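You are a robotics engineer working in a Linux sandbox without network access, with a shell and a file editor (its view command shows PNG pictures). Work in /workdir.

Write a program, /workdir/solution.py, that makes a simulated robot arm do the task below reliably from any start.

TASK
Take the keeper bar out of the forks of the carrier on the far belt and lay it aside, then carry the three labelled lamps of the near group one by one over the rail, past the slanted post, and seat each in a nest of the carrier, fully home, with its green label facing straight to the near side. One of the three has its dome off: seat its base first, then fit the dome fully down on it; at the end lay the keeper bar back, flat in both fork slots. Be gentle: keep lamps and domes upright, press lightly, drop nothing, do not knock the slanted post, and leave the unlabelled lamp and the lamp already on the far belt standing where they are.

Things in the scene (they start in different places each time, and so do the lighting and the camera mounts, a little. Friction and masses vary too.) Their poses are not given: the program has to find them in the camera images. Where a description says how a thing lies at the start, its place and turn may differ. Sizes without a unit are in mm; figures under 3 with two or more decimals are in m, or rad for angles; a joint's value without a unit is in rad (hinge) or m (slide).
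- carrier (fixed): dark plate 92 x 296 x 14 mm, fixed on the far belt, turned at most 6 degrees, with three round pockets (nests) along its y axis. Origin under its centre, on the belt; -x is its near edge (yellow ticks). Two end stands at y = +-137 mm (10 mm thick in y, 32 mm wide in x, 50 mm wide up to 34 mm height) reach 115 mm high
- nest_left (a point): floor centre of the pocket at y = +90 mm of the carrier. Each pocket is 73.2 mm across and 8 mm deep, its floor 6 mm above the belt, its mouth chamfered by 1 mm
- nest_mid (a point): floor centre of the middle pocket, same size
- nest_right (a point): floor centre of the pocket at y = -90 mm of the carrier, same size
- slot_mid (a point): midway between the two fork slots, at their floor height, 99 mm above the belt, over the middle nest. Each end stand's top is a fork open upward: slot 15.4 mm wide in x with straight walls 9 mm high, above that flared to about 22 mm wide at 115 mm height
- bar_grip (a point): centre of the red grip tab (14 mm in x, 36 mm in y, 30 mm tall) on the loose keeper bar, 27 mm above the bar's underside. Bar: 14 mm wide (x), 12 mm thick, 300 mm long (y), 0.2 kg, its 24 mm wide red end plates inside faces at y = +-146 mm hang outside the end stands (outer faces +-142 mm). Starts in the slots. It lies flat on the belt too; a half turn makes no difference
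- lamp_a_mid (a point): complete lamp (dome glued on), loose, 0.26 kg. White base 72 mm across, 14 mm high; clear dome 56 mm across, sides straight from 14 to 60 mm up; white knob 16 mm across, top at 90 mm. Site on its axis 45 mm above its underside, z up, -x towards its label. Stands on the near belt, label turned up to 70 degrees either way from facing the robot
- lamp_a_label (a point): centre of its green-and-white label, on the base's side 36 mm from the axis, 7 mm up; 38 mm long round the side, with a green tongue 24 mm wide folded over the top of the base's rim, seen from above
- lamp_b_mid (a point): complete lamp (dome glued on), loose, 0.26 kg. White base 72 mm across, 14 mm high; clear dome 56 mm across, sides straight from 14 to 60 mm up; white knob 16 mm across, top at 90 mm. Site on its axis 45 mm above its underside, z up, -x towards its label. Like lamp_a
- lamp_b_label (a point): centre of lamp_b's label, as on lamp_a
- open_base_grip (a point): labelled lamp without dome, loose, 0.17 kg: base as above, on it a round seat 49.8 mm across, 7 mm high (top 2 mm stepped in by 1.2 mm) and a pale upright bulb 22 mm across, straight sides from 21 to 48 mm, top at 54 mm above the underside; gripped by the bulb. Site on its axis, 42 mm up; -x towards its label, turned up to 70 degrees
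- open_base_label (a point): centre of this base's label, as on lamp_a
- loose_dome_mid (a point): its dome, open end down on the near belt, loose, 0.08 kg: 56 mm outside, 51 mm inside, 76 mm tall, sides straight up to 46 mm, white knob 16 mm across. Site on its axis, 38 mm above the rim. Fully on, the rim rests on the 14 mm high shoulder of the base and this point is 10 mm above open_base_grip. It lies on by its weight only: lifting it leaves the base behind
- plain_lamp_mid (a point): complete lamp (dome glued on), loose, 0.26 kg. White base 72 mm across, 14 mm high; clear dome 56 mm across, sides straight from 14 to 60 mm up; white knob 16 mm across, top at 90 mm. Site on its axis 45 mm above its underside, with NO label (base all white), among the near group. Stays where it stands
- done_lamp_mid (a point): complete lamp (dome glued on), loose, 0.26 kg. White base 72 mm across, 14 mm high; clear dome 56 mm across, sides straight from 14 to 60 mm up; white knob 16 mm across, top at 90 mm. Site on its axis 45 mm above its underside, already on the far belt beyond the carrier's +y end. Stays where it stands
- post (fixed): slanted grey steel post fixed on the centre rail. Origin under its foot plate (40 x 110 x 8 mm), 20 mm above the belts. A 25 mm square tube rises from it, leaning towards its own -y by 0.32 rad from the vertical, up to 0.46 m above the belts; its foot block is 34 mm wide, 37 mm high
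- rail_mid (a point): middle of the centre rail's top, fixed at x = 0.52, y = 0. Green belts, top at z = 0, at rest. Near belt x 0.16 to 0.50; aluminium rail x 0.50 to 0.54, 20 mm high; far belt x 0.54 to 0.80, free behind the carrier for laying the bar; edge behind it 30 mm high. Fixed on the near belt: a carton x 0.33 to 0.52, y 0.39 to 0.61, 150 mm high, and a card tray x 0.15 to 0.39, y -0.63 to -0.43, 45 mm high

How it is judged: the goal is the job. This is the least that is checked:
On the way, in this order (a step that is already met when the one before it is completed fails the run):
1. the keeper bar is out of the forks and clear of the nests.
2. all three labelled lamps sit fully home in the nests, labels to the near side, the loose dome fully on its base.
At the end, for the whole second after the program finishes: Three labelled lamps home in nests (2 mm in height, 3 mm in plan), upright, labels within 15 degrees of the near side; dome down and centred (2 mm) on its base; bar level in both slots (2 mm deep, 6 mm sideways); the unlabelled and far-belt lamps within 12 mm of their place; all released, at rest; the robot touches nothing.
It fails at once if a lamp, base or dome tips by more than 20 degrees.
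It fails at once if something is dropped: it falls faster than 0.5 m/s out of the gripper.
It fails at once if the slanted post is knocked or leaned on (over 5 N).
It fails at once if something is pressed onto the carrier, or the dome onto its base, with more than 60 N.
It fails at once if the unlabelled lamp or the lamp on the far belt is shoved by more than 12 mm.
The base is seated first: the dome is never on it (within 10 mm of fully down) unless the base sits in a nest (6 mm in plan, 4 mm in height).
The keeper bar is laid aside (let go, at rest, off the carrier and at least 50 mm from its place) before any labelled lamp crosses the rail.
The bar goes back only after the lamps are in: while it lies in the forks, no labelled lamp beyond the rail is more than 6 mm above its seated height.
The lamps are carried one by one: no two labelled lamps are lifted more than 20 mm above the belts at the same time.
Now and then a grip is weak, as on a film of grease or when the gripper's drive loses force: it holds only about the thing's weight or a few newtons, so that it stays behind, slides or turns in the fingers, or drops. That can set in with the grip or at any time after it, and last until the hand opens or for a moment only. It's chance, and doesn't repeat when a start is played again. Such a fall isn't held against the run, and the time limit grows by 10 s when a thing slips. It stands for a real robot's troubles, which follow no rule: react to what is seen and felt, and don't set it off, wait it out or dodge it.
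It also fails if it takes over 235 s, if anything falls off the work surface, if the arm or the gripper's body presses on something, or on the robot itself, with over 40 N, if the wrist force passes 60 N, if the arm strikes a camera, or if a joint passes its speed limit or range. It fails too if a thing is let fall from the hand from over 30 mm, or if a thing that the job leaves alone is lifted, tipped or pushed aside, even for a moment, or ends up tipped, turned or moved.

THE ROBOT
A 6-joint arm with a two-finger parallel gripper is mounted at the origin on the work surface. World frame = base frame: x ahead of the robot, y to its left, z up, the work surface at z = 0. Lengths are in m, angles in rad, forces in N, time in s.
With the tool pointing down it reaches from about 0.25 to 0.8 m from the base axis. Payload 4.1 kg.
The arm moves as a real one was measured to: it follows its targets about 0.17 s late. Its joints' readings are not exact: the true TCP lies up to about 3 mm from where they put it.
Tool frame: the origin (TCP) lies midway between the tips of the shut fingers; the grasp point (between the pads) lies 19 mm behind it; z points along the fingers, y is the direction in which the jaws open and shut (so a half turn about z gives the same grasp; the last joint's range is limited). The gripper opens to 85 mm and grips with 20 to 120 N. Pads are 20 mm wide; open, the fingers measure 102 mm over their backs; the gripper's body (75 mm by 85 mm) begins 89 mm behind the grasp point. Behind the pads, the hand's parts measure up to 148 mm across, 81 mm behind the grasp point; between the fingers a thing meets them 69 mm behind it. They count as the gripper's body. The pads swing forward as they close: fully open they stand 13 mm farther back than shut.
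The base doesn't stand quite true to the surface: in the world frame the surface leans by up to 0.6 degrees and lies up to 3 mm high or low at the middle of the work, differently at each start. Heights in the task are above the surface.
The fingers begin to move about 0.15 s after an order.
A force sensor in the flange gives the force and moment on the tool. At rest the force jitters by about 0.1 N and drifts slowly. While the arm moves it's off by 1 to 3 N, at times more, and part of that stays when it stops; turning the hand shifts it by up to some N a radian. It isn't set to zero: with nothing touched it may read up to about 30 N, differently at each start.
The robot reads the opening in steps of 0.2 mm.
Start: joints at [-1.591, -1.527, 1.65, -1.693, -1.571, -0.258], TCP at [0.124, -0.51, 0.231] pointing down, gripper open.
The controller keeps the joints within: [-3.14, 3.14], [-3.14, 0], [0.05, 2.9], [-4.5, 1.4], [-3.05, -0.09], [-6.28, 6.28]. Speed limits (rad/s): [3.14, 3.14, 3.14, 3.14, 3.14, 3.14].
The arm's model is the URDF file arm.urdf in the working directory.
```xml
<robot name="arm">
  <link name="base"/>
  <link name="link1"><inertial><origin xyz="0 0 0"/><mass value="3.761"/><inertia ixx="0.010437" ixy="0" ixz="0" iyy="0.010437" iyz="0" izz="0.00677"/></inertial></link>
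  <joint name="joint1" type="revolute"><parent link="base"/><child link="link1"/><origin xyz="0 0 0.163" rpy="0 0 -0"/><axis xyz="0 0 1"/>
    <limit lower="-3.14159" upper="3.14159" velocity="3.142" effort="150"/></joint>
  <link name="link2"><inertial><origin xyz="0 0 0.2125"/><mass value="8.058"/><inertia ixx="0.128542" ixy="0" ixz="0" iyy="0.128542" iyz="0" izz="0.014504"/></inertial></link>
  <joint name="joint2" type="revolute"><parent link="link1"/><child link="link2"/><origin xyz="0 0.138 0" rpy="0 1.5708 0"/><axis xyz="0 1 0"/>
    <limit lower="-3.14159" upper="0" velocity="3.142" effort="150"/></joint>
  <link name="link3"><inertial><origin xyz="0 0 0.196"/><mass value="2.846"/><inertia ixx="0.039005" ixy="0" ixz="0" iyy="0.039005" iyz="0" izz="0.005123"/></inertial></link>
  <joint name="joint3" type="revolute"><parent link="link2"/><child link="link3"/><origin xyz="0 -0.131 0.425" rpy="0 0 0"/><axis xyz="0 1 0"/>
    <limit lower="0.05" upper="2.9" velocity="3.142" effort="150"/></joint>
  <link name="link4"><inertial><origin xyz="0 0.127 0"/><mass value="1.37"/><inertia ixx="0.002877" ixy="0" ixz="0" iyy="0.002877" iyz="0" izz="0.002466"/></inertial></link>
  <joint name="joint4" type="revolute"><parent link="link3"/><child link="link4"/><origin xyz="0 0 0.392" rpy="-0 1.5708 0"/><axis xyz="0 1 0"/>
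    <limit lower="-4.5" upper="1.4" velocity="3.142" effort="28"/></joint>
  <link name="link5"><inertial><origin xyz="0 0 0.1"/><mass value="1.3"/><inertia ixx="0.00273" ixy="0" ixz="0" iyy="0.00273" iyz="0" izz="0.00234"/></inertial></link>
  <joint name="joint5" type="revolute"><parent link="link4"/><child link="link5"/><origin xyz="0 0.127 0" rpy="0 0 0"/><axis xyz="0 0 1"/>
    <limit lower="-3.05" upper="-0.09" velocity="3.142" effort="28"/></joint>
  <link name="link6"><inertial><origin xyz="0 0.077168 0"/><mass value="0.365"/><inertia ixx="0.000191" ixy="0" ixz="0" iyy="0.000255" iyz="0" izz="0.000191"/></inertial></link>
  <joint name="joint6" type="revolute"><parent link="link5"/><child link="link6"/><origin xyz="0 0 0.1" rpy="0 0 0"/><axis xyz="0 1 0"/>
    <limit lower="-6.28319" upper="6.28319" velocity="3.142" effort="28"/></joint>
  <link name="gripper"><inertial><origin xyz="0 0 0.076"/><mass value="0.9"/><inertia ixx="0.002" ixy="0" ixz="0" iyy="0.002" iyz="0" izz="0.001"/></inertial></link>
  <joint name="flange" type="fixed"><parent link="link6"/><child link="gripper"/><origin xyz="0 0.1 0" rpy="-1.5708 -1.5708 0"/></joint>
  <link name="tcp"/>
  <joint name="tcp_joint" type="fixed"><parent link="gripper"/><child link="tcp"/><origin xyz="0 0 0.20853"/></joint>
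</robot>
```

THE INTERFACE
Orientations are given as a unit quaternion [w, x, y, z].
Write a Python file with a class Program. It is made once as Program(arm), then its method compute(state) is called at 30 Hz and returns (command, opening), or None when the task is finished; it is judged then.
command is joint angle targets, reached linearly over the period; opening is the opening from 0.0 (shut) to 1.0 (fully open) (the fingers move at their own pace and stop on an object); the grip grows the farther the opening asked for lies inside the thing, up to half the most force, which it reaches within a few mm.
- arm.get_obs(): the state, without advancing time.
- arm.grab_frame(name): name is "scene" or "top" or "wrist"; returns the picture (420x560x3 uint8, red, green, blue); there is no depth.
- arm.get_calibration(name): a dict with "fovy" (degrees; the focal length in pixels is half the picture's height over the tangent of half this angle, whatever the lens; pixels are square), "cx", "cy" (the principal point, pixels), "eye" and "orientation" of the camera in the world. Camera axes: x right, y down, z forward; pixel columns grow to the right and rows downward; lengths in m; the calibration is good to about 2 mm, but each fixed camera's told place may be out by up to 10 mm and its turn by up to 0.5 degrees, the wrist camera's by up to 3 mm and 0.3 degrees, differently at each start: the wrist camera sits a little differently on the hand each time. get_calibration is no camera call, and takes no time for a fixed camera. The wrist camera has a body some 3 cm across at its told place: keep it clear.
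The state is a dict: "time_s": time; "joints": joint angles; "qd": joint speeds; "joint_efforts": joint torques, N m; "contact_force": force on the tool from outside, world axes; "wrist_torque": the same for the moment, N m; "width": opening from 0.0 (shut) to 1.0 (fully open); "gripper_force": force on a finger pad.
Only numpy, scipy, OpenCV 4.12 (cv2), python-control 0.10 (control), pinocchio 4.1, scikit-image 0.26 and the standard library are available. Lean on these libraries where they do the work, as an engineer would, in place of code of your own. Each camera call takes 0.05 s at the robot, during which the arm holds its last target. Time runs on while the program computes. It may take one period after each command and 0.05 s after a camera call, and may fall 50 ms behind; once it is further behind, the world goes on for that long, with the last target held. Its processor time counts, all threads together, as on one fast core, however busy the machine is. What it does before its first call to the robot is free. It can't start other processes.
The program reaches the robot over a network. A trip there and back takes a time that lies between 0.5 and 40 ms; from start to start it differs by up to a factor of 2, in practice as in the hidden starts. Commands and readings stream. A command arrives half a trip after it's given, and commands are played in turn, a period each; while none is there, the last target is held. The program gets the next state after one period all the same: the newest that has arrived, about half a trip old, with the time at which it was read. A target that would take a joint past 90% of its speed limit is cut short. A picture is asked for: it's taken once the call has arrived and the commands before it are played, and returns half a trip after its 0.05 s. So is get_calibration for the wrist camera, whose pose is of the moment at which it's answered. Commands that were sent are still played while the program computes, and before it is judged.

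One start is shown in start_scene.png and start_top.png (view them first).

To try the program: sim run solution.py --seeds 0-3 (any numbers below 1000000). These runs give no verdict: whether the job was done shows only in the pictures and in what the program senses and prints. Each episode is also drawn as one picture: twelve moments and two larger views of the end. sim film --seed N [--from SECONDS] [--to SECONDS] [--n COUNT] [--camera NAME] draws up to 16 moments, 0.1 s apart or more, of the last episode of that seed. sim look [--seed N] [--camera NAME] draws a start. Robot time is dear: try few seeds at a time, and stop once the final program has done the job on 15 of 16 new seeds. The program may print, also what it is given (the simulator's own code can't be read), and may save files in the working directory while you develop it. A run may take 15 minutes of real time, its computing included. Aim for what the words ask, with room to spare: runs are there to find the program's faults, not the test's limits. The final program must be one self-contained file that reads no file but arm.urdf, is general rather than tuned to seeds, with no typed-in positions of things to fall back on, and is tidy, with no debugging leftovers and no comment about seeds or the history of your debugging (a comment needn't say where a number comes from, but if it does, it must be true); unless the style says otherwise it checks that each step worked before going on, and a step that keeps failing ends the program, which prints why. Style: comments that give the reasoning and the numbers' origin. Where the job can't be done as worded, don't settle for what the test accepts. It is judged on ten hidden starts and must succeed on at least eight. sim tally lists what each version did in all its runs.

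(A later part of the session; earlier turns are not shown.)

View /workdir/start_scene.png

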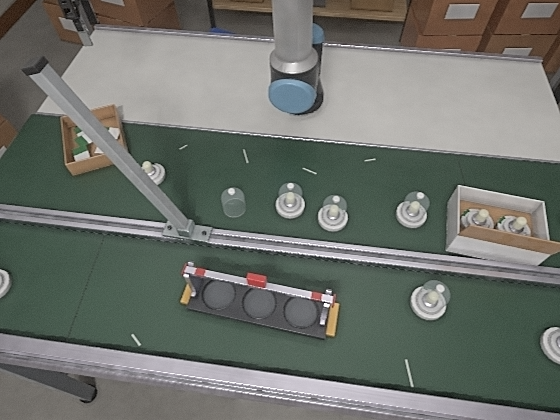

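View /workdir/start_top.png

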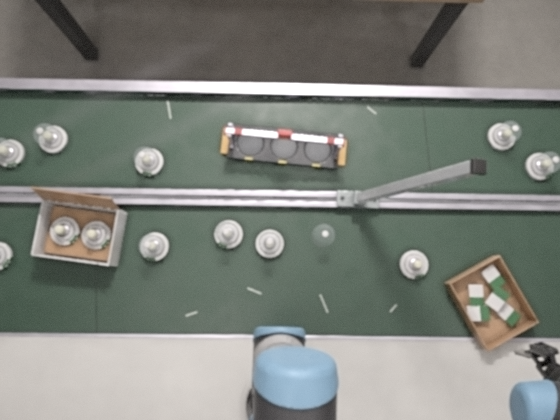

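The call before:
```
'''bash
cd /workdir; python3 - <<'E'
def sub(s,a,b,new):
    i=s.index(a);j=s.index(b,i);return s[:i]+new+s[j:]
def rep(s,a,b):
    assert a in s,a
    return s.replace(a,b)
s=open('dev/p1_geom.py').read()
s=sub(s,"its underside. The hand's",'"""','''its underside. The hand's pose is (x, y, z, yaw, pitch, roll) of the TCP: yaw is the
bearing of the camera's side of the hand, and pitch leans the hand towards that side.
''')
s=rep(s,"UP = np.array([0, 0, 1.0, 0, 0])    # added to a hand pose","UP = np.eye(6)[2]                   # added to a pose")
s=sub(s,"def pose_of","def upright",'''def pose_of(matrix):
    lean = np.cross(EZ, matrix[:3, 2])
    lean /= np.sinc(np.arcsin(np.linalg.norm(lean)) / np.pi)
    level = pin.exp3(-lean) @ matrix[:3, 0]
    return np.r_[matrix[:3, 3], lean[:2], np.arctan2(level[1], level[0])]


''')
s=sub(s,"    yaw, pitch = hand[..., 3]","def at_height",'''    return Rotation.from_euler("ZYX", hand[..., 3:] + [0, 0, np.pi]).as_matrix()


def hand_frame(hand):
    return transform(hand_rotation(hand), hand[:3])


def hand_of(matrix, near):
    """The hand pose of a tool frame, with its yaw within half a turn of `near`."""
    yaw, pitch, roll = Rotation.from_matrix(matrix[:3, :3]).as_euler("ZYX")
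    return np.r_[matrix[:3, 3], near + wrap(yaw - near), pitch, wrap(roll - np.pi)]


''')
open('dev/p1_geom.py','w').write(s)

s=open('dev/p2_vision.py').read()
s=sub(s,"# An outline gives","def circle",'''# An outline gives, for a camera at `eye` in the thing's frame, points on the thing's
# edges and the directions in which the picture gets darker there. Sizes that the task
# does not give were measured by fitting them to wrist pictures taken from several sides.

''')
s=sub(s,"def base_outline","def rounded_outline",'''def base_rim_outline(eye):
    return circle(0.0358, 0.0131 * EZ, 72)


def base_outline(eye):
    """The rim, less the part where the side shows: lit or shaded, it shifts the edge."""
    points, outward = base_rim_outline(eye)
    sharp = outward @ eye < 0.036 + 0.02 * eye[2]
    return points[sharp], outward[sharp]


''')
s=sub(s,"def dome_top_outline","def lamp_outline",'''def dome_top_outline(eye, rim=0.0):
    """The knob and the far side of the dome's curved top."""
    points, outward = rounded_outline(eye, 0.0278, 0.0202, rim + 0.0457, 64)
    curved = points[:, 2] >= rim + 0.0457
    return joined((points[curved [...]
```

```text
seed 8: ran (86.43 s, 3.63 s of it while the program computed)
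  peaks (forces smoothed over 0.04 s; joint_speed as a share of its limit): {'wrist_N': 21.36, 'joint_speed': 0.53}
  printed:
          carrier [629.71  12.88   0.14   0.75   0.73  57.65] [ 0.58 -1.58 -0.33 -0.25  0.25 -9.14 -0.15 -0.1  -1.46 -1.15 -2.25 -0.98]
          locate lamp [ 313.67  329.34    1.42   -0.01   -0.15 -383.97] 0.88 True
          locate lamp [429.1   16.84   0.3    0.04   0.05 436.33] 0.95 True
          locate lamp [ 410.46 -208.98    1.19   -0.11   -0.2  -401.43] 0.93 True
          locate lamp [ 343.37 -299.11   -0.4     0.03    0.15    0.  ] 0.98 True
          locate dome [402.62 180.11   0.62   7.23   2.88  -0.  ] 0.92 True
          locate bar [631.44  12.77  98.48  -4.65 -12.79  56.82] 0.8 True
          grasp bar [   3.26 -270.      0.  ] 0.027 0.0283
          locate bar [631.51  12.82  98.41  -5.12 -16.5   57.07] 0.81 True
          gripped [0.05 0.17 0.09] 0.56 40.6
          slid True [-1.98 -0.77 -9.6 ] 0.53
      20.9 s  bar: it slides in the fingers
          lower False 9.39 [-0.32  0.  ]
          locate bar [630.98  12.94  97.72  -8.49  -6.48  65.77] 0.9 True
          locate bar [631.    12.96  97.51 -10.73  -6.9   65.8 ] 0.9 True
      26.4 s  bar: not in place
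          grasp bar [   3.77 -270.      0.  ] 0.027 0.0283
          locate bar [630.95  12.99  97.49 -11.82  -3.42  65.98] 0.89 True
          gripped [-0.09 -0.39 -0.01] 0.68 41.4
          slid False [0. 0. 0.] 0.66
          slid True [ -2.09  -0.07 -10.43] 0.54
      32.6 s  bar: it slides in the fingers
          lower False 10.35 [-0.33  0.  ]
          locate bar [630.62  12.87  97.66 -10.8   -2.29  66.89] 0.92 True
          locate bar [630.74  12.88  97.54 -11.62  -7.91  66.86] 0.92 True
      40.4 s  bar: not in place
          grasp bar [   3.83 -270.      0.  ] 0.027 0.0283
          locate bar [630.64  12.92  97.53 -12.54  -3.07  67.1 ] 0.89 True
          gripped [-0.02 -0.11 -0.01] 0.71 41.3
          slid False [0. 0. 0.] 0.62
          slid True [-2.05 -0.28 -9.98] 0.59
      46.7 s  bar: it slides in the fingers
          lower False 9.89 [-0.13  0.  ]
          locate bar [630.48  12.84  97.59 -10.67   0.02  67.25] 0.92 True
          locate bar [631.39  12.87  97.41 -10.39 -23.23  61.19] 0.92 True
      53.5 s  bar: not in place
          grasp bar [   3.51 -270.      0.  ] 0.027 0.0283
          locate bar [631.45  12.94  97.46 -10.22 -23.45  61.23] 0.89 True
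          gripped [-0.06  0.22 -0.03] 0.68 41.4
          slid False [0. 0. 0.] 0.68
          slid True [-1.95 -1.27 -9.48] 0.53
      59.8 s  bar: it slides in the fingers
          lower False 9.36 [-0.58  0.  ]
          locate bar [630.65  12.79  97.78 -10.09  -5.08  67.1 ] 0.9 True
          locate bar [630.66  12.8   97.58 -11.98  -5.4   66.94] 0.9 True
      66.6 s  bar: not in place
          grasp bar [   3.84 -270.      0.  ] 0.027 0.0283
          locate bar [630.61  12.85  97.58 -12.56  -1.74  66.97] 0.89 True
          gripped [-0.04 -0.16 -0.02] 0.69 41.2
          slid False [0. 0. 0.] 0.66
          slid True [ 1.44 -1.02  1.85] 0.14
      73.0 s  bar: it slides in the fingers
          lower True 1.5 [0.06 0.  ]
          locate bar [630.32  13.3   97.52 -12.26  10.97  67.28] 0.92 True
          locate bar [631.37  13.37  97.46  -9.41 -22.53  62.16] 0.92 True
      84.5 s  bar: not in place
      84.5 s  giving up: the bar is not in place after 5 tries
    key 0.32956
seed 9: ran (149.48 s, 2.51 s of it while the program computed)
  peaks (forces smoothed over 0.04 s; joint_speed as a share of its limit): {'wrist_N': 5.31, 'joint_speed': 0.57}
  printed:
          carrier [628.19 -39.5    0.33   1.41   0.49  54.9 ] [-1.1  -0.55 -0.04 -2.06 -0.6  -6.08  0.04 -0.51 -2.48 -1.15 -1.47 -0.82]
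          locate lamp [432.98 147.98  -0.69   0.04   0.26   0.  ] 0.91 True
          locate lamp [ 452.52   45.3    -0.14    0.      0.21 1326.45] 0.93 True
          locate lamp [ 346.69 -326.05    1.71    0.08    0.14  157.08] 1.0 True
          locate lamp [329.95 328.72  -0.59   0.18   0.34 715.58] 0.91 True
          locate dome [ 421.47 -131.94    0.57   -1.91    2.48    0.  ] 0.89 True
          locate bar [628.97 -37.85  98.92   2.18   8.29  55.42] 0.66 True
          grasp bar [   3.18 -270.      0.  ] 0.027 0.0283
          locate bar [629.22 -37.49  97.78 -13.15   6.27  59.7 ] 0.75 True
          gripped [-0.06  0.    0.12] 0.71 41.0
          slid False [0. 0. 0.] 0.68
          slid False [0. 0. 0.] 0.68
          lower True -2.09 [0. 0.]
          locate bar [728.31 -34.37  -2.15 -10.94 -11.95  56.5 ] 0.89 True
      31.2 s  bar: in place
          carrier [628.04 -39.9   -1.33  -0.61  -0.07  55.36] [-1.57 -0.6  -0.35 -2.3   0.78 -6.03 -0.05  0.61  0.88 -5.35 -2.3  -0.99]
          grasp lamp [ 76. -90. -12.] 0.0231 0.0185
          locate lamp [ 451.9    44.85   -1.11   -3.19   12.18 1326.45] 0.81 True
          gripped [ 0.03 -0.07  0.29] 0.68 35.4
          slid False [0. 0. 0.] 0.69
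          slid False [0. 0. 0.] 0.7
          slid False [0. 0. 0.] 0.72
          lower True -0.32 [0. 0.]
          locate lamp [ 632.65 -129.64    3.23   -3.      5.95   69.81] 0.77 True
          HOME lamp True [-0.37  0.12 -1.49 -2.39  6.02 14.45]
      55.8 s  lamp: in place
          grasp open base [  9. -90.   0.] 0.0269 0.02
          locate open base [ 345.99 -326.49    1.32    0.2     0.41  157.08] 0.94 True
          gripped [0.23 0.49 0.02] 0.58 28.7
          slid False [0. 0. 0.] 0.56
          slid False [0. 0. 0.] 0.58
          slid False [0. 0. 0.] 0.5
          lower True -0.15 [0. 0.]
          locate open base [628.19 -39.56   3.57  -0.75   0.36  52.36] 0.92 True
          HOME open base True [ 0.14  0.34 -1.1  -0.14  0.42 -3.01]
      75.4 s  open base: in place
          grasp dome [ 45. -90.   0.] 0.0266 0.0198
          locate dome [ 420.64 -132.28   -0.23   -0.3     7.79  785.4 ] 0.89 True
          gripped [-0.01  0.03  0.26] 0.79 23.4
          slid False [0. 0. 0.] 0.79
          slid False [0. 0. 0.] 0.68
          slid False [0. 0. 0.] 0.8
          lower True -0.66 [0. 0.]
          locate dome [628.46 -39.53  17.37  -3.33  -4.42  55.39] 0.72 True
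          HOME dome True [ 0.27  0.03 -1.3  -2.72 -4.35  0.03]
      94.2 s  dome: in place
          grasp lamp [  41. -105.    0.] 0.0253 0.0137
          locate lamp [329.83 328.12  -1.77  -8.38   9.37 715.58] 0.77 True
          gripped [ 0.11 -0.02  0.08] 0.47 35.7
          slid False [0. 0. 0.] 0.45
          slid False [0. 0. 0.] 0.37
          slid False [0. 0. 0.] 0.58
          lower True -0.98 [0. 0.]
          locate lamp [622.52  49.82   2.82  -8.    10.33  52.36] 0.82 True
          HOME lamp True [-0.54 -0.14 -1.79 -7.39 10.4  -3.01]
     114.3 s  lamp: in place
          grasp bar [  3.24 -90.     0.  ] 0.0269 0.0132
          locate bar [728.2  -34.78  -3.4   -5.23 -16.36  56.79] 0.83 True
          gripped [0.32 0.36 0.07] 0.56 40.3
          slid False [0. 0. 0.] 0.56
          slid True [ 0.2  -0.58  2.23] 0.47
     121.8 s  bar: it slides in the fingers
          lower True -2.17 [0. 0.]
          locate bar [729.05 -35.07  -3.62   2.05 -20.46  61.9 ] 0.8 True
          HOME bar False [ 100.18    4.72 -101.29    1.88  -28.2     6.02]
          locate bar [727.19 -35.24  -3.88   5.36  28.48  61.63] 0.89 True
          HOME bar False [  98.32    4.55 -101.55    5.2    20.74    5.75]
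     130.0 s  bar: not in place
          grasp bar [  3.53 -90.     0.  ] 0.027 0.0132
          locate bar [727.15 -35.2   -4.     6.69  29.18  61.67] 0.86 True
          gripped [0.11 0.33 0.03] 0.71 40.8
          slid False [0. 0. 0.] 0.71
          slid False [0. 0. 0.] 0.65
          slid False [0. 0. 0.] 0.62
          lower True -1.49 [0. 0.]
          locate bar [629.73 -39.38  96.09   7.7    7.65  58.8 ] 0.82 True
          HOME bar True [ 0.86  0.41 -1.57  7.54 -0.09  2.93]
     148.0 s  bar: in place
     148.0 s  the job is done
    key 0.31495
seed 10: ran (144.5 s, 2.53 s of it while the program computed)
  peaks (forces smoothed over 0.04 s; joint_speed as a share of its limit): {'wrist_N': 5.93, 'joint_speed': 0.57}
  printed:
          carrier [655.56 -32.6   -0.35   4.46   1.92 -71.65] [ 1.6  -1.73 -0.49  1.33  2.34 -3.55  0.04 -1.63 -1.46 -2.14 -2.56 -0.34]
          locate lamp [381.68 174.72   0.65   0.09   0.25   0.  ] 0.98 True
          locate lamp [ 333.69 -263.76   -0.02   -0.06    0.09  907.57] 0.93 True
          locate lamp [ 400.9  -139.83    0.64    0.18    0.25 1082.1 ] 0.93 True
          locate lamp [443.94  -6.73   1.29   0.15   0.35 244.35] 1.0 True
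          locate dome [320.05 307.05   2.08   3.15   3.65  -0.  ] 0.92 True
          locate bar [657.23 -34.49  98.49   1.7  -10.23 -71.8 ] 0.79 True
          grasp bar [  -4.11 -270.      0.  ] 0.027 0.0183
          locate bar [657.43 -34.32  97.66  -7.07 -15.78 -72.34] 0.86 True
          gripped [-0.03  0.23  0.11] 0.67 42.9
          slid False [0. 0. 0.] 0.67
          slid False [0. 0. 0.] 0.64
          lower True -2.08 [0. 0.]
          locate bar [755.49 -40.24  -2.07  -3.8  -11.68 -66.09] 0.89 True
      31.0 s  bar: in place
          carrier [655.93 -32.69  -1.3    4.56   1.75 -70.37] [ 1.28 -1.83 -0.66  0.97  3.37 -4.16  0.06 -0.94  0.76 -5.7  -2.67 -0.54]
          grasp open base [ 14. -90.   0.] 0.0268 0.0189
          locate open base [444.12  -6.62   0.22   0.04   0.94 244.35] 0.96 True
          gripped [0.1  0.31 0.02] 0.57 29.9
          slid False [0. 0. 0.] 0.59
          slid False [0. 0. 0.] 0.59
          slid False [0. 0. 0.] 0.71
          lower True 0.26 [0. 0.]
          locate open base [662.36  57.23   4.66   4.55   2.02 -69.81] 0.9 True
          HOME open base True [ 0.09  0.17 -0.44 -0.01  0.27  0.56]
      53.9 s  open base: in place
          grasp dome [  0. -90.   0.] 0.027 0.0191
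          locate dome [320.16 307.2    1.22   4.08   3.94  -0.  ] 0.9 True
          gripped [-0.19  0.08  0.04] 0.86 35.8
          slid False [0. 0. 0.] 0.83
          slid False [0. 0. 0.] 0.83
          slid False [0. 0. 0.] 0.83
          lower True -0.82 [0. 0.]
          locate dome [662.86  57.16  18.11  -0.53  -2.84 -70.36] 0.72 True
          HOME dome True [ 0.5  -0.07 -0.98 -5.09 -4.59  0.01]
      74.6 s  dome: in place
          grasp lamp [ 62. -90. -12.] 0.0225 0.0274
          locate lamp [ 401.17 -139.64   -0.82    2.62    6.48 1099.56] 0.83 True
          gripped [ 0.18 -0.04  0.2 ] 0.77 37.1
          slid False [0. 0. 0.] 0.75
          slid False [0. 0. 0.] 0.77
          slid False [0. 0. 0.] 0.7
          lower True -0.3 [0. 0.]
          locate lamp [ 649.34 -122.61    3.25    1.35    3.57  -52.36] 0.77 True
          HOME lamp True [-0.27 -0.12 -1.05 -3.21  1.82 18.01]
      93.5 s  lamp: in place
          grasp lamp [ 52. -90.   0.] 0.0264 0.0282
          locate lamp [ 333.74 -263.99   -0.65   -0.07    3.25  942.48] 0.86 True
          gripped [-0.04 -0.01  0.09] 0.68 37.1
          slid False [0. 0. 0.] 0.62
          slid False [0. 0. 0.] 0.68
          slid False [0. 0. 0.] 0.6
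          lower True -0.23 [0. 0.]
          locate lamp [655.58 -32.7    3.54  -0.45   7.39 -69.81] 0.78 True
          HOME lamp True [-0.36  0.01 -1.16 -5.01  5.64  0.56]
     113.5 s  lamp: in place
          grasp bar [ -3.79 -90.     0.  ] 0.027 0.0126
          locate bar [755.91 -40.35  -2.84  -1.83 -17.75 -65.23] 0.83 True
          gripped [0.02 0.26 0.  ] 0.53 42.2
          slid True [-1.54 -0.53 -7.82] 0.53
     118.7 s  bar: it slides in the fingers
          lower True -2.14 [0. 0.]
          locate bar [755.83 -40.46  -2.73   2.63 -11.56 -52.86] 0.85 True
          HOME bar False [  98.15   -7.21 -100.42    0.82   -1.16   17.66]
          locate bar [754.38 -40.4   -3.4   15.5   34.13 -60.36] 0.86 True
          HOME bar False [  96.7    -7.15 -101.09   13.68   44.54   10.16]
     124.8 s  bar: not in place
          grasp bar [ -3.46 -90.     0.  ] 0.027 0.0126
          locate bar [754.46 -40.47  -3.46  15.63  27.35 -59.72] 0.86 True
          gripped [0.09 0.09 0.03] 0.75 42.7
          slid False [0. 0. 0.] 0.69
          slid False [0. 0. 0.] 0.69
          slid False [0. 0. 0.] 0.69
          lower True -1.11 [-0.1  0. ]
          locate bar [657.87 -32.76  96.64  14.83  -1.36 -66.79] 0.92 True
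          HOME bar True [ 0.2   0.49 -1.05 13.02  9.05  3.73]
     143.0 s  bar: in place
     143.0 s  the job is done
    key 0.33930
seed 11: ran (174.25 s, 3.61 s of it while the program computed)
  peaks (forces smoothed over 0.04 s; joint_speed as a share of its limit): {'wrist_N': 24.76, 'joint_speed': 0.57}
  printed:
          carrier [600.95   5.88  -3.05  -0.96  -2.72 -94.65] [-0.97 -2.4  -1.34  1.27 -2.13 -6.98  0.12  0.5  -1.51 -0.52 -0.61 -0.79]
          locate lamp [399.99 -34.2   -2.37  -0.11  -0.09  -0.  ] 0.98 True
          locate lamp [420.63 156.92  -1.93  -0.09  -0.19 -34.91] 1.0 True
          locate lamp [321.38 321.9   -3.    -0.05  -0.09 645.77] 1.0 True
          locate lamp [ 378.47 -288.88   -1.48   -0.15   -0.1   122.17] 0.98 True
          locate dome [ 408.89 -194.5    -2.09    6.74   -5.06   -0.  ] 0.96 True
          locate bar [ 601.07    7.81   95.51   -3.75   -7.06 -101.13] 0.81 True
          grasp bar [  -5.79 -270.      0.  ] 0.027 0.0283
          locate bar [601.73   7.73  95.67  -5.42 -20.56 -95.76] 0.79 True
          gripped [-0.06 -0.21  0.08] 0.5 41.4
          slid False [0. 0. 0.] 0.47
          slid True [-1.6  -1.04 -8.61] 0.44
      21.9 s  bar: it slides in the fingers
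          lower False 9.89 [-0.08  0.  ]
          locate bar [ 600.54    8.1    94.96  -10.13    7.78 -101.1 ] 0.81 True
          locate bar [602.51   7.92  94.86 -15.14 -39.48 -88.45] 0.88 True
      29.1 s  bar: not in place
          grasp bar [  -5.07 -270.      0.  ] 0.027 0.0283
          locate bar [602.48   7.94  94.76 -15.11 -37.13 -88.99] 0.87 True
          gripped [-0.12  0.06 -0.03] 0.64 42.1
          slid False [0. 0. 0.] 0.67
          slid True [-1.69 -1.49 -9.51] 0.42
      35.4 s  bar: it slides in the fingers
          lower False 9.41 [-0.52  0.01]
          locate bar [601.6    7.92  94.77 -12.8  -11.53 -85.94] 0.92 True
          locate bar [602.48   7.85  94.71 -14.23 -34.45 -90.33] 0.92 True
      42.8 s  bar: not in place
          grasp bar [  -5.18 -270.      0.  ] 0.027 0.0283
          locate bar [602.47   7.9   94.68 -14.89 -33.05 -90.51] 0.89 True
          gripped [-0.14  0.08 -0.03] 0.69 42.2
          slid False [0. 0. 0.] 0.58
          slid True [ -1.92  -1.44 -10.17] 0.47
      49.0 s  bar: it slides in the fingers
          lower False 10.07 [-0.55  0.01]
          locate bar [601.54   7.85  94.83 -12.33 -10.35 -85.45] 0.9 True
          locate bar [601.64   7.85  94.68 -12.72 -14.67 -85.5 ] 0.9 True
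      55.8 s  bar: not in place
          grasp bar [  -4.9 -270.     0. ] 0.027 0.0283
          locate bar [601.6    7.91  94.72 -13.67 -12.29 -85.53] 0.88 True
          gripped [-0.15 -0.04 -0.  ] 0.72 42.1
          slid False [0. 0. 0.] 0.67
          slid False [0. 0. 0.] 0.67
          lower True -1.79 [0. 0.]
          locate bar [700.88  -3.83  -4.23 -10.72 -16.15 -91.74] 0.89 True
      71.2 s  bar: in place
          carrier [601.71   5.13  -4.13  -1.5   -4.69 -93.69] [-0.72 -2.15 -1.51  1.82 -2.61 -8.08  0.09  1.92  0.84 -5.58 -1.94 -0.84]
          grasp lamp [ -2. -90.   0.] 0.027 0.0253
          locate lamp [422.03 157.66  -5.43  -5.35   0.05   0.  ] 0.89 True
          gripped [0.18 0.03 0.13] 0.75 36.2
          slid False [0. 0. 0.] 0.71
          slid False [0. 0. 0.] 0.66
          slid False [0. 0. 0.] 0.7
          lower True -0.2 [0. 0.]
          locate lamp [601.69   5.36   1.05  -5.21  -1.92 -69.81] 0.78 True
          HOME lamp True [ 0.01  0.22 -0.81 -3.71  2.77 23.88]
      95.1 s  lamp: in place
          grasp lamp [  7. -90.   0.] 0.0269 0.0199
          locate lamp [ 378.64 -288.93   -4.16   -3.11   -1.34  157.08] 0.81 True
          gripped [0.13 0.07 0.13] 0.64 36.1
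          slid False [0. 0. 0.] 0.62
          slid False [0. 0. 0.] 0.55
          slid False [0. 0. 0.] 0.43
          lower True 0.08 [0. 0.]
          locate lamp [593.17 -84.41   1.52  -5.14  -0.93 -87.27] 0.78 True
          HOME lamp True [-0.09  0.06 -0.44 -3.64  3.75  6.43]
     114.9 s  lamp: in place
          grasp open base [ 37. -90.   0.] 0.0266 0.0186
          locate open base [323.   323.12  -6.45  -0.32   0.1  645.77] 0.92 True
          gripped [0.33 0.05 0.05] 0.6 29.5
          slid False [0. 0. 0.] 0.62
          slid False [0. 0. 0.] 0.64
          slid False [0. 0. 0.] 0.58
          lower True -0.56 [0. 0.]
          locate open base [ 610.12   94.85    1.71   -1.76   -4.6  -104.72] 0.93 True
          HOME open base True [  0.02   0.11  -0.07  -0.26   0.08 -11.03]
     133.7 s  open base: in place
          grasp dome [  45. -270.    0.] 0.0262 0.0188
          locate dome [ 409.02 -194.67   -4.39    2.5    -6.42  785.4 ] 0.92 True
          gripped [-0.16 -0.13  0.16] 0.82 36.7
          slid False [0. 0. 0.] 0.78
          slid False [0. 0. 0.] 0.81
          slid False [0. 0. 0.] 0.53
          lower True -0.57 [0. 0.]
          locate dome [610.05  94.91  15.14   2.6    0.47 -93.7 ] 0.74 True
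          HOME dome True [-0.07  0.06 -0.63  4.1   5.16 -0.01]
     154.8 s  dome: in place
          grasp bar [  -5.26 -270.      0.  ] 0.027 0.0126
          locate bar [701.64  -4.68  -5.77 -15.13 -23.44 -91.58] 0.88 True
          gripped [-0.09 -0.12  0.04] 0.69 41.9
          slid False [0. 0. 0.] 0.69
          slid False [0. 0. 0.] 0.67
          slid False [0. 0. 0.] 0.69
          lower True -1.47 [0. 0.]
          locate bar [ 601.21    4.87   93.61  -13.68   -8.12 -101.06] 0.89 True
          HOME bar True [-0.24 -0.39 -1.26 -9.39  0.92 -0.89]
     172.8 s  bar: in place
     172.8 s  the job is done
    key 0.29266
seed 8 drawn, picture: /workdir/pics/film_24_8.png
seed 9 drawn, picture: /workdir/pics/film_24_9.png
seed 10 drawn, picture: /workdir/pics/film_24_10.png
seed 11 drawn, picture: /workdir/pics/film_24_11.png
4 run

real	1m54.530s
user	0m0.020s
sys	0m0.008s
```

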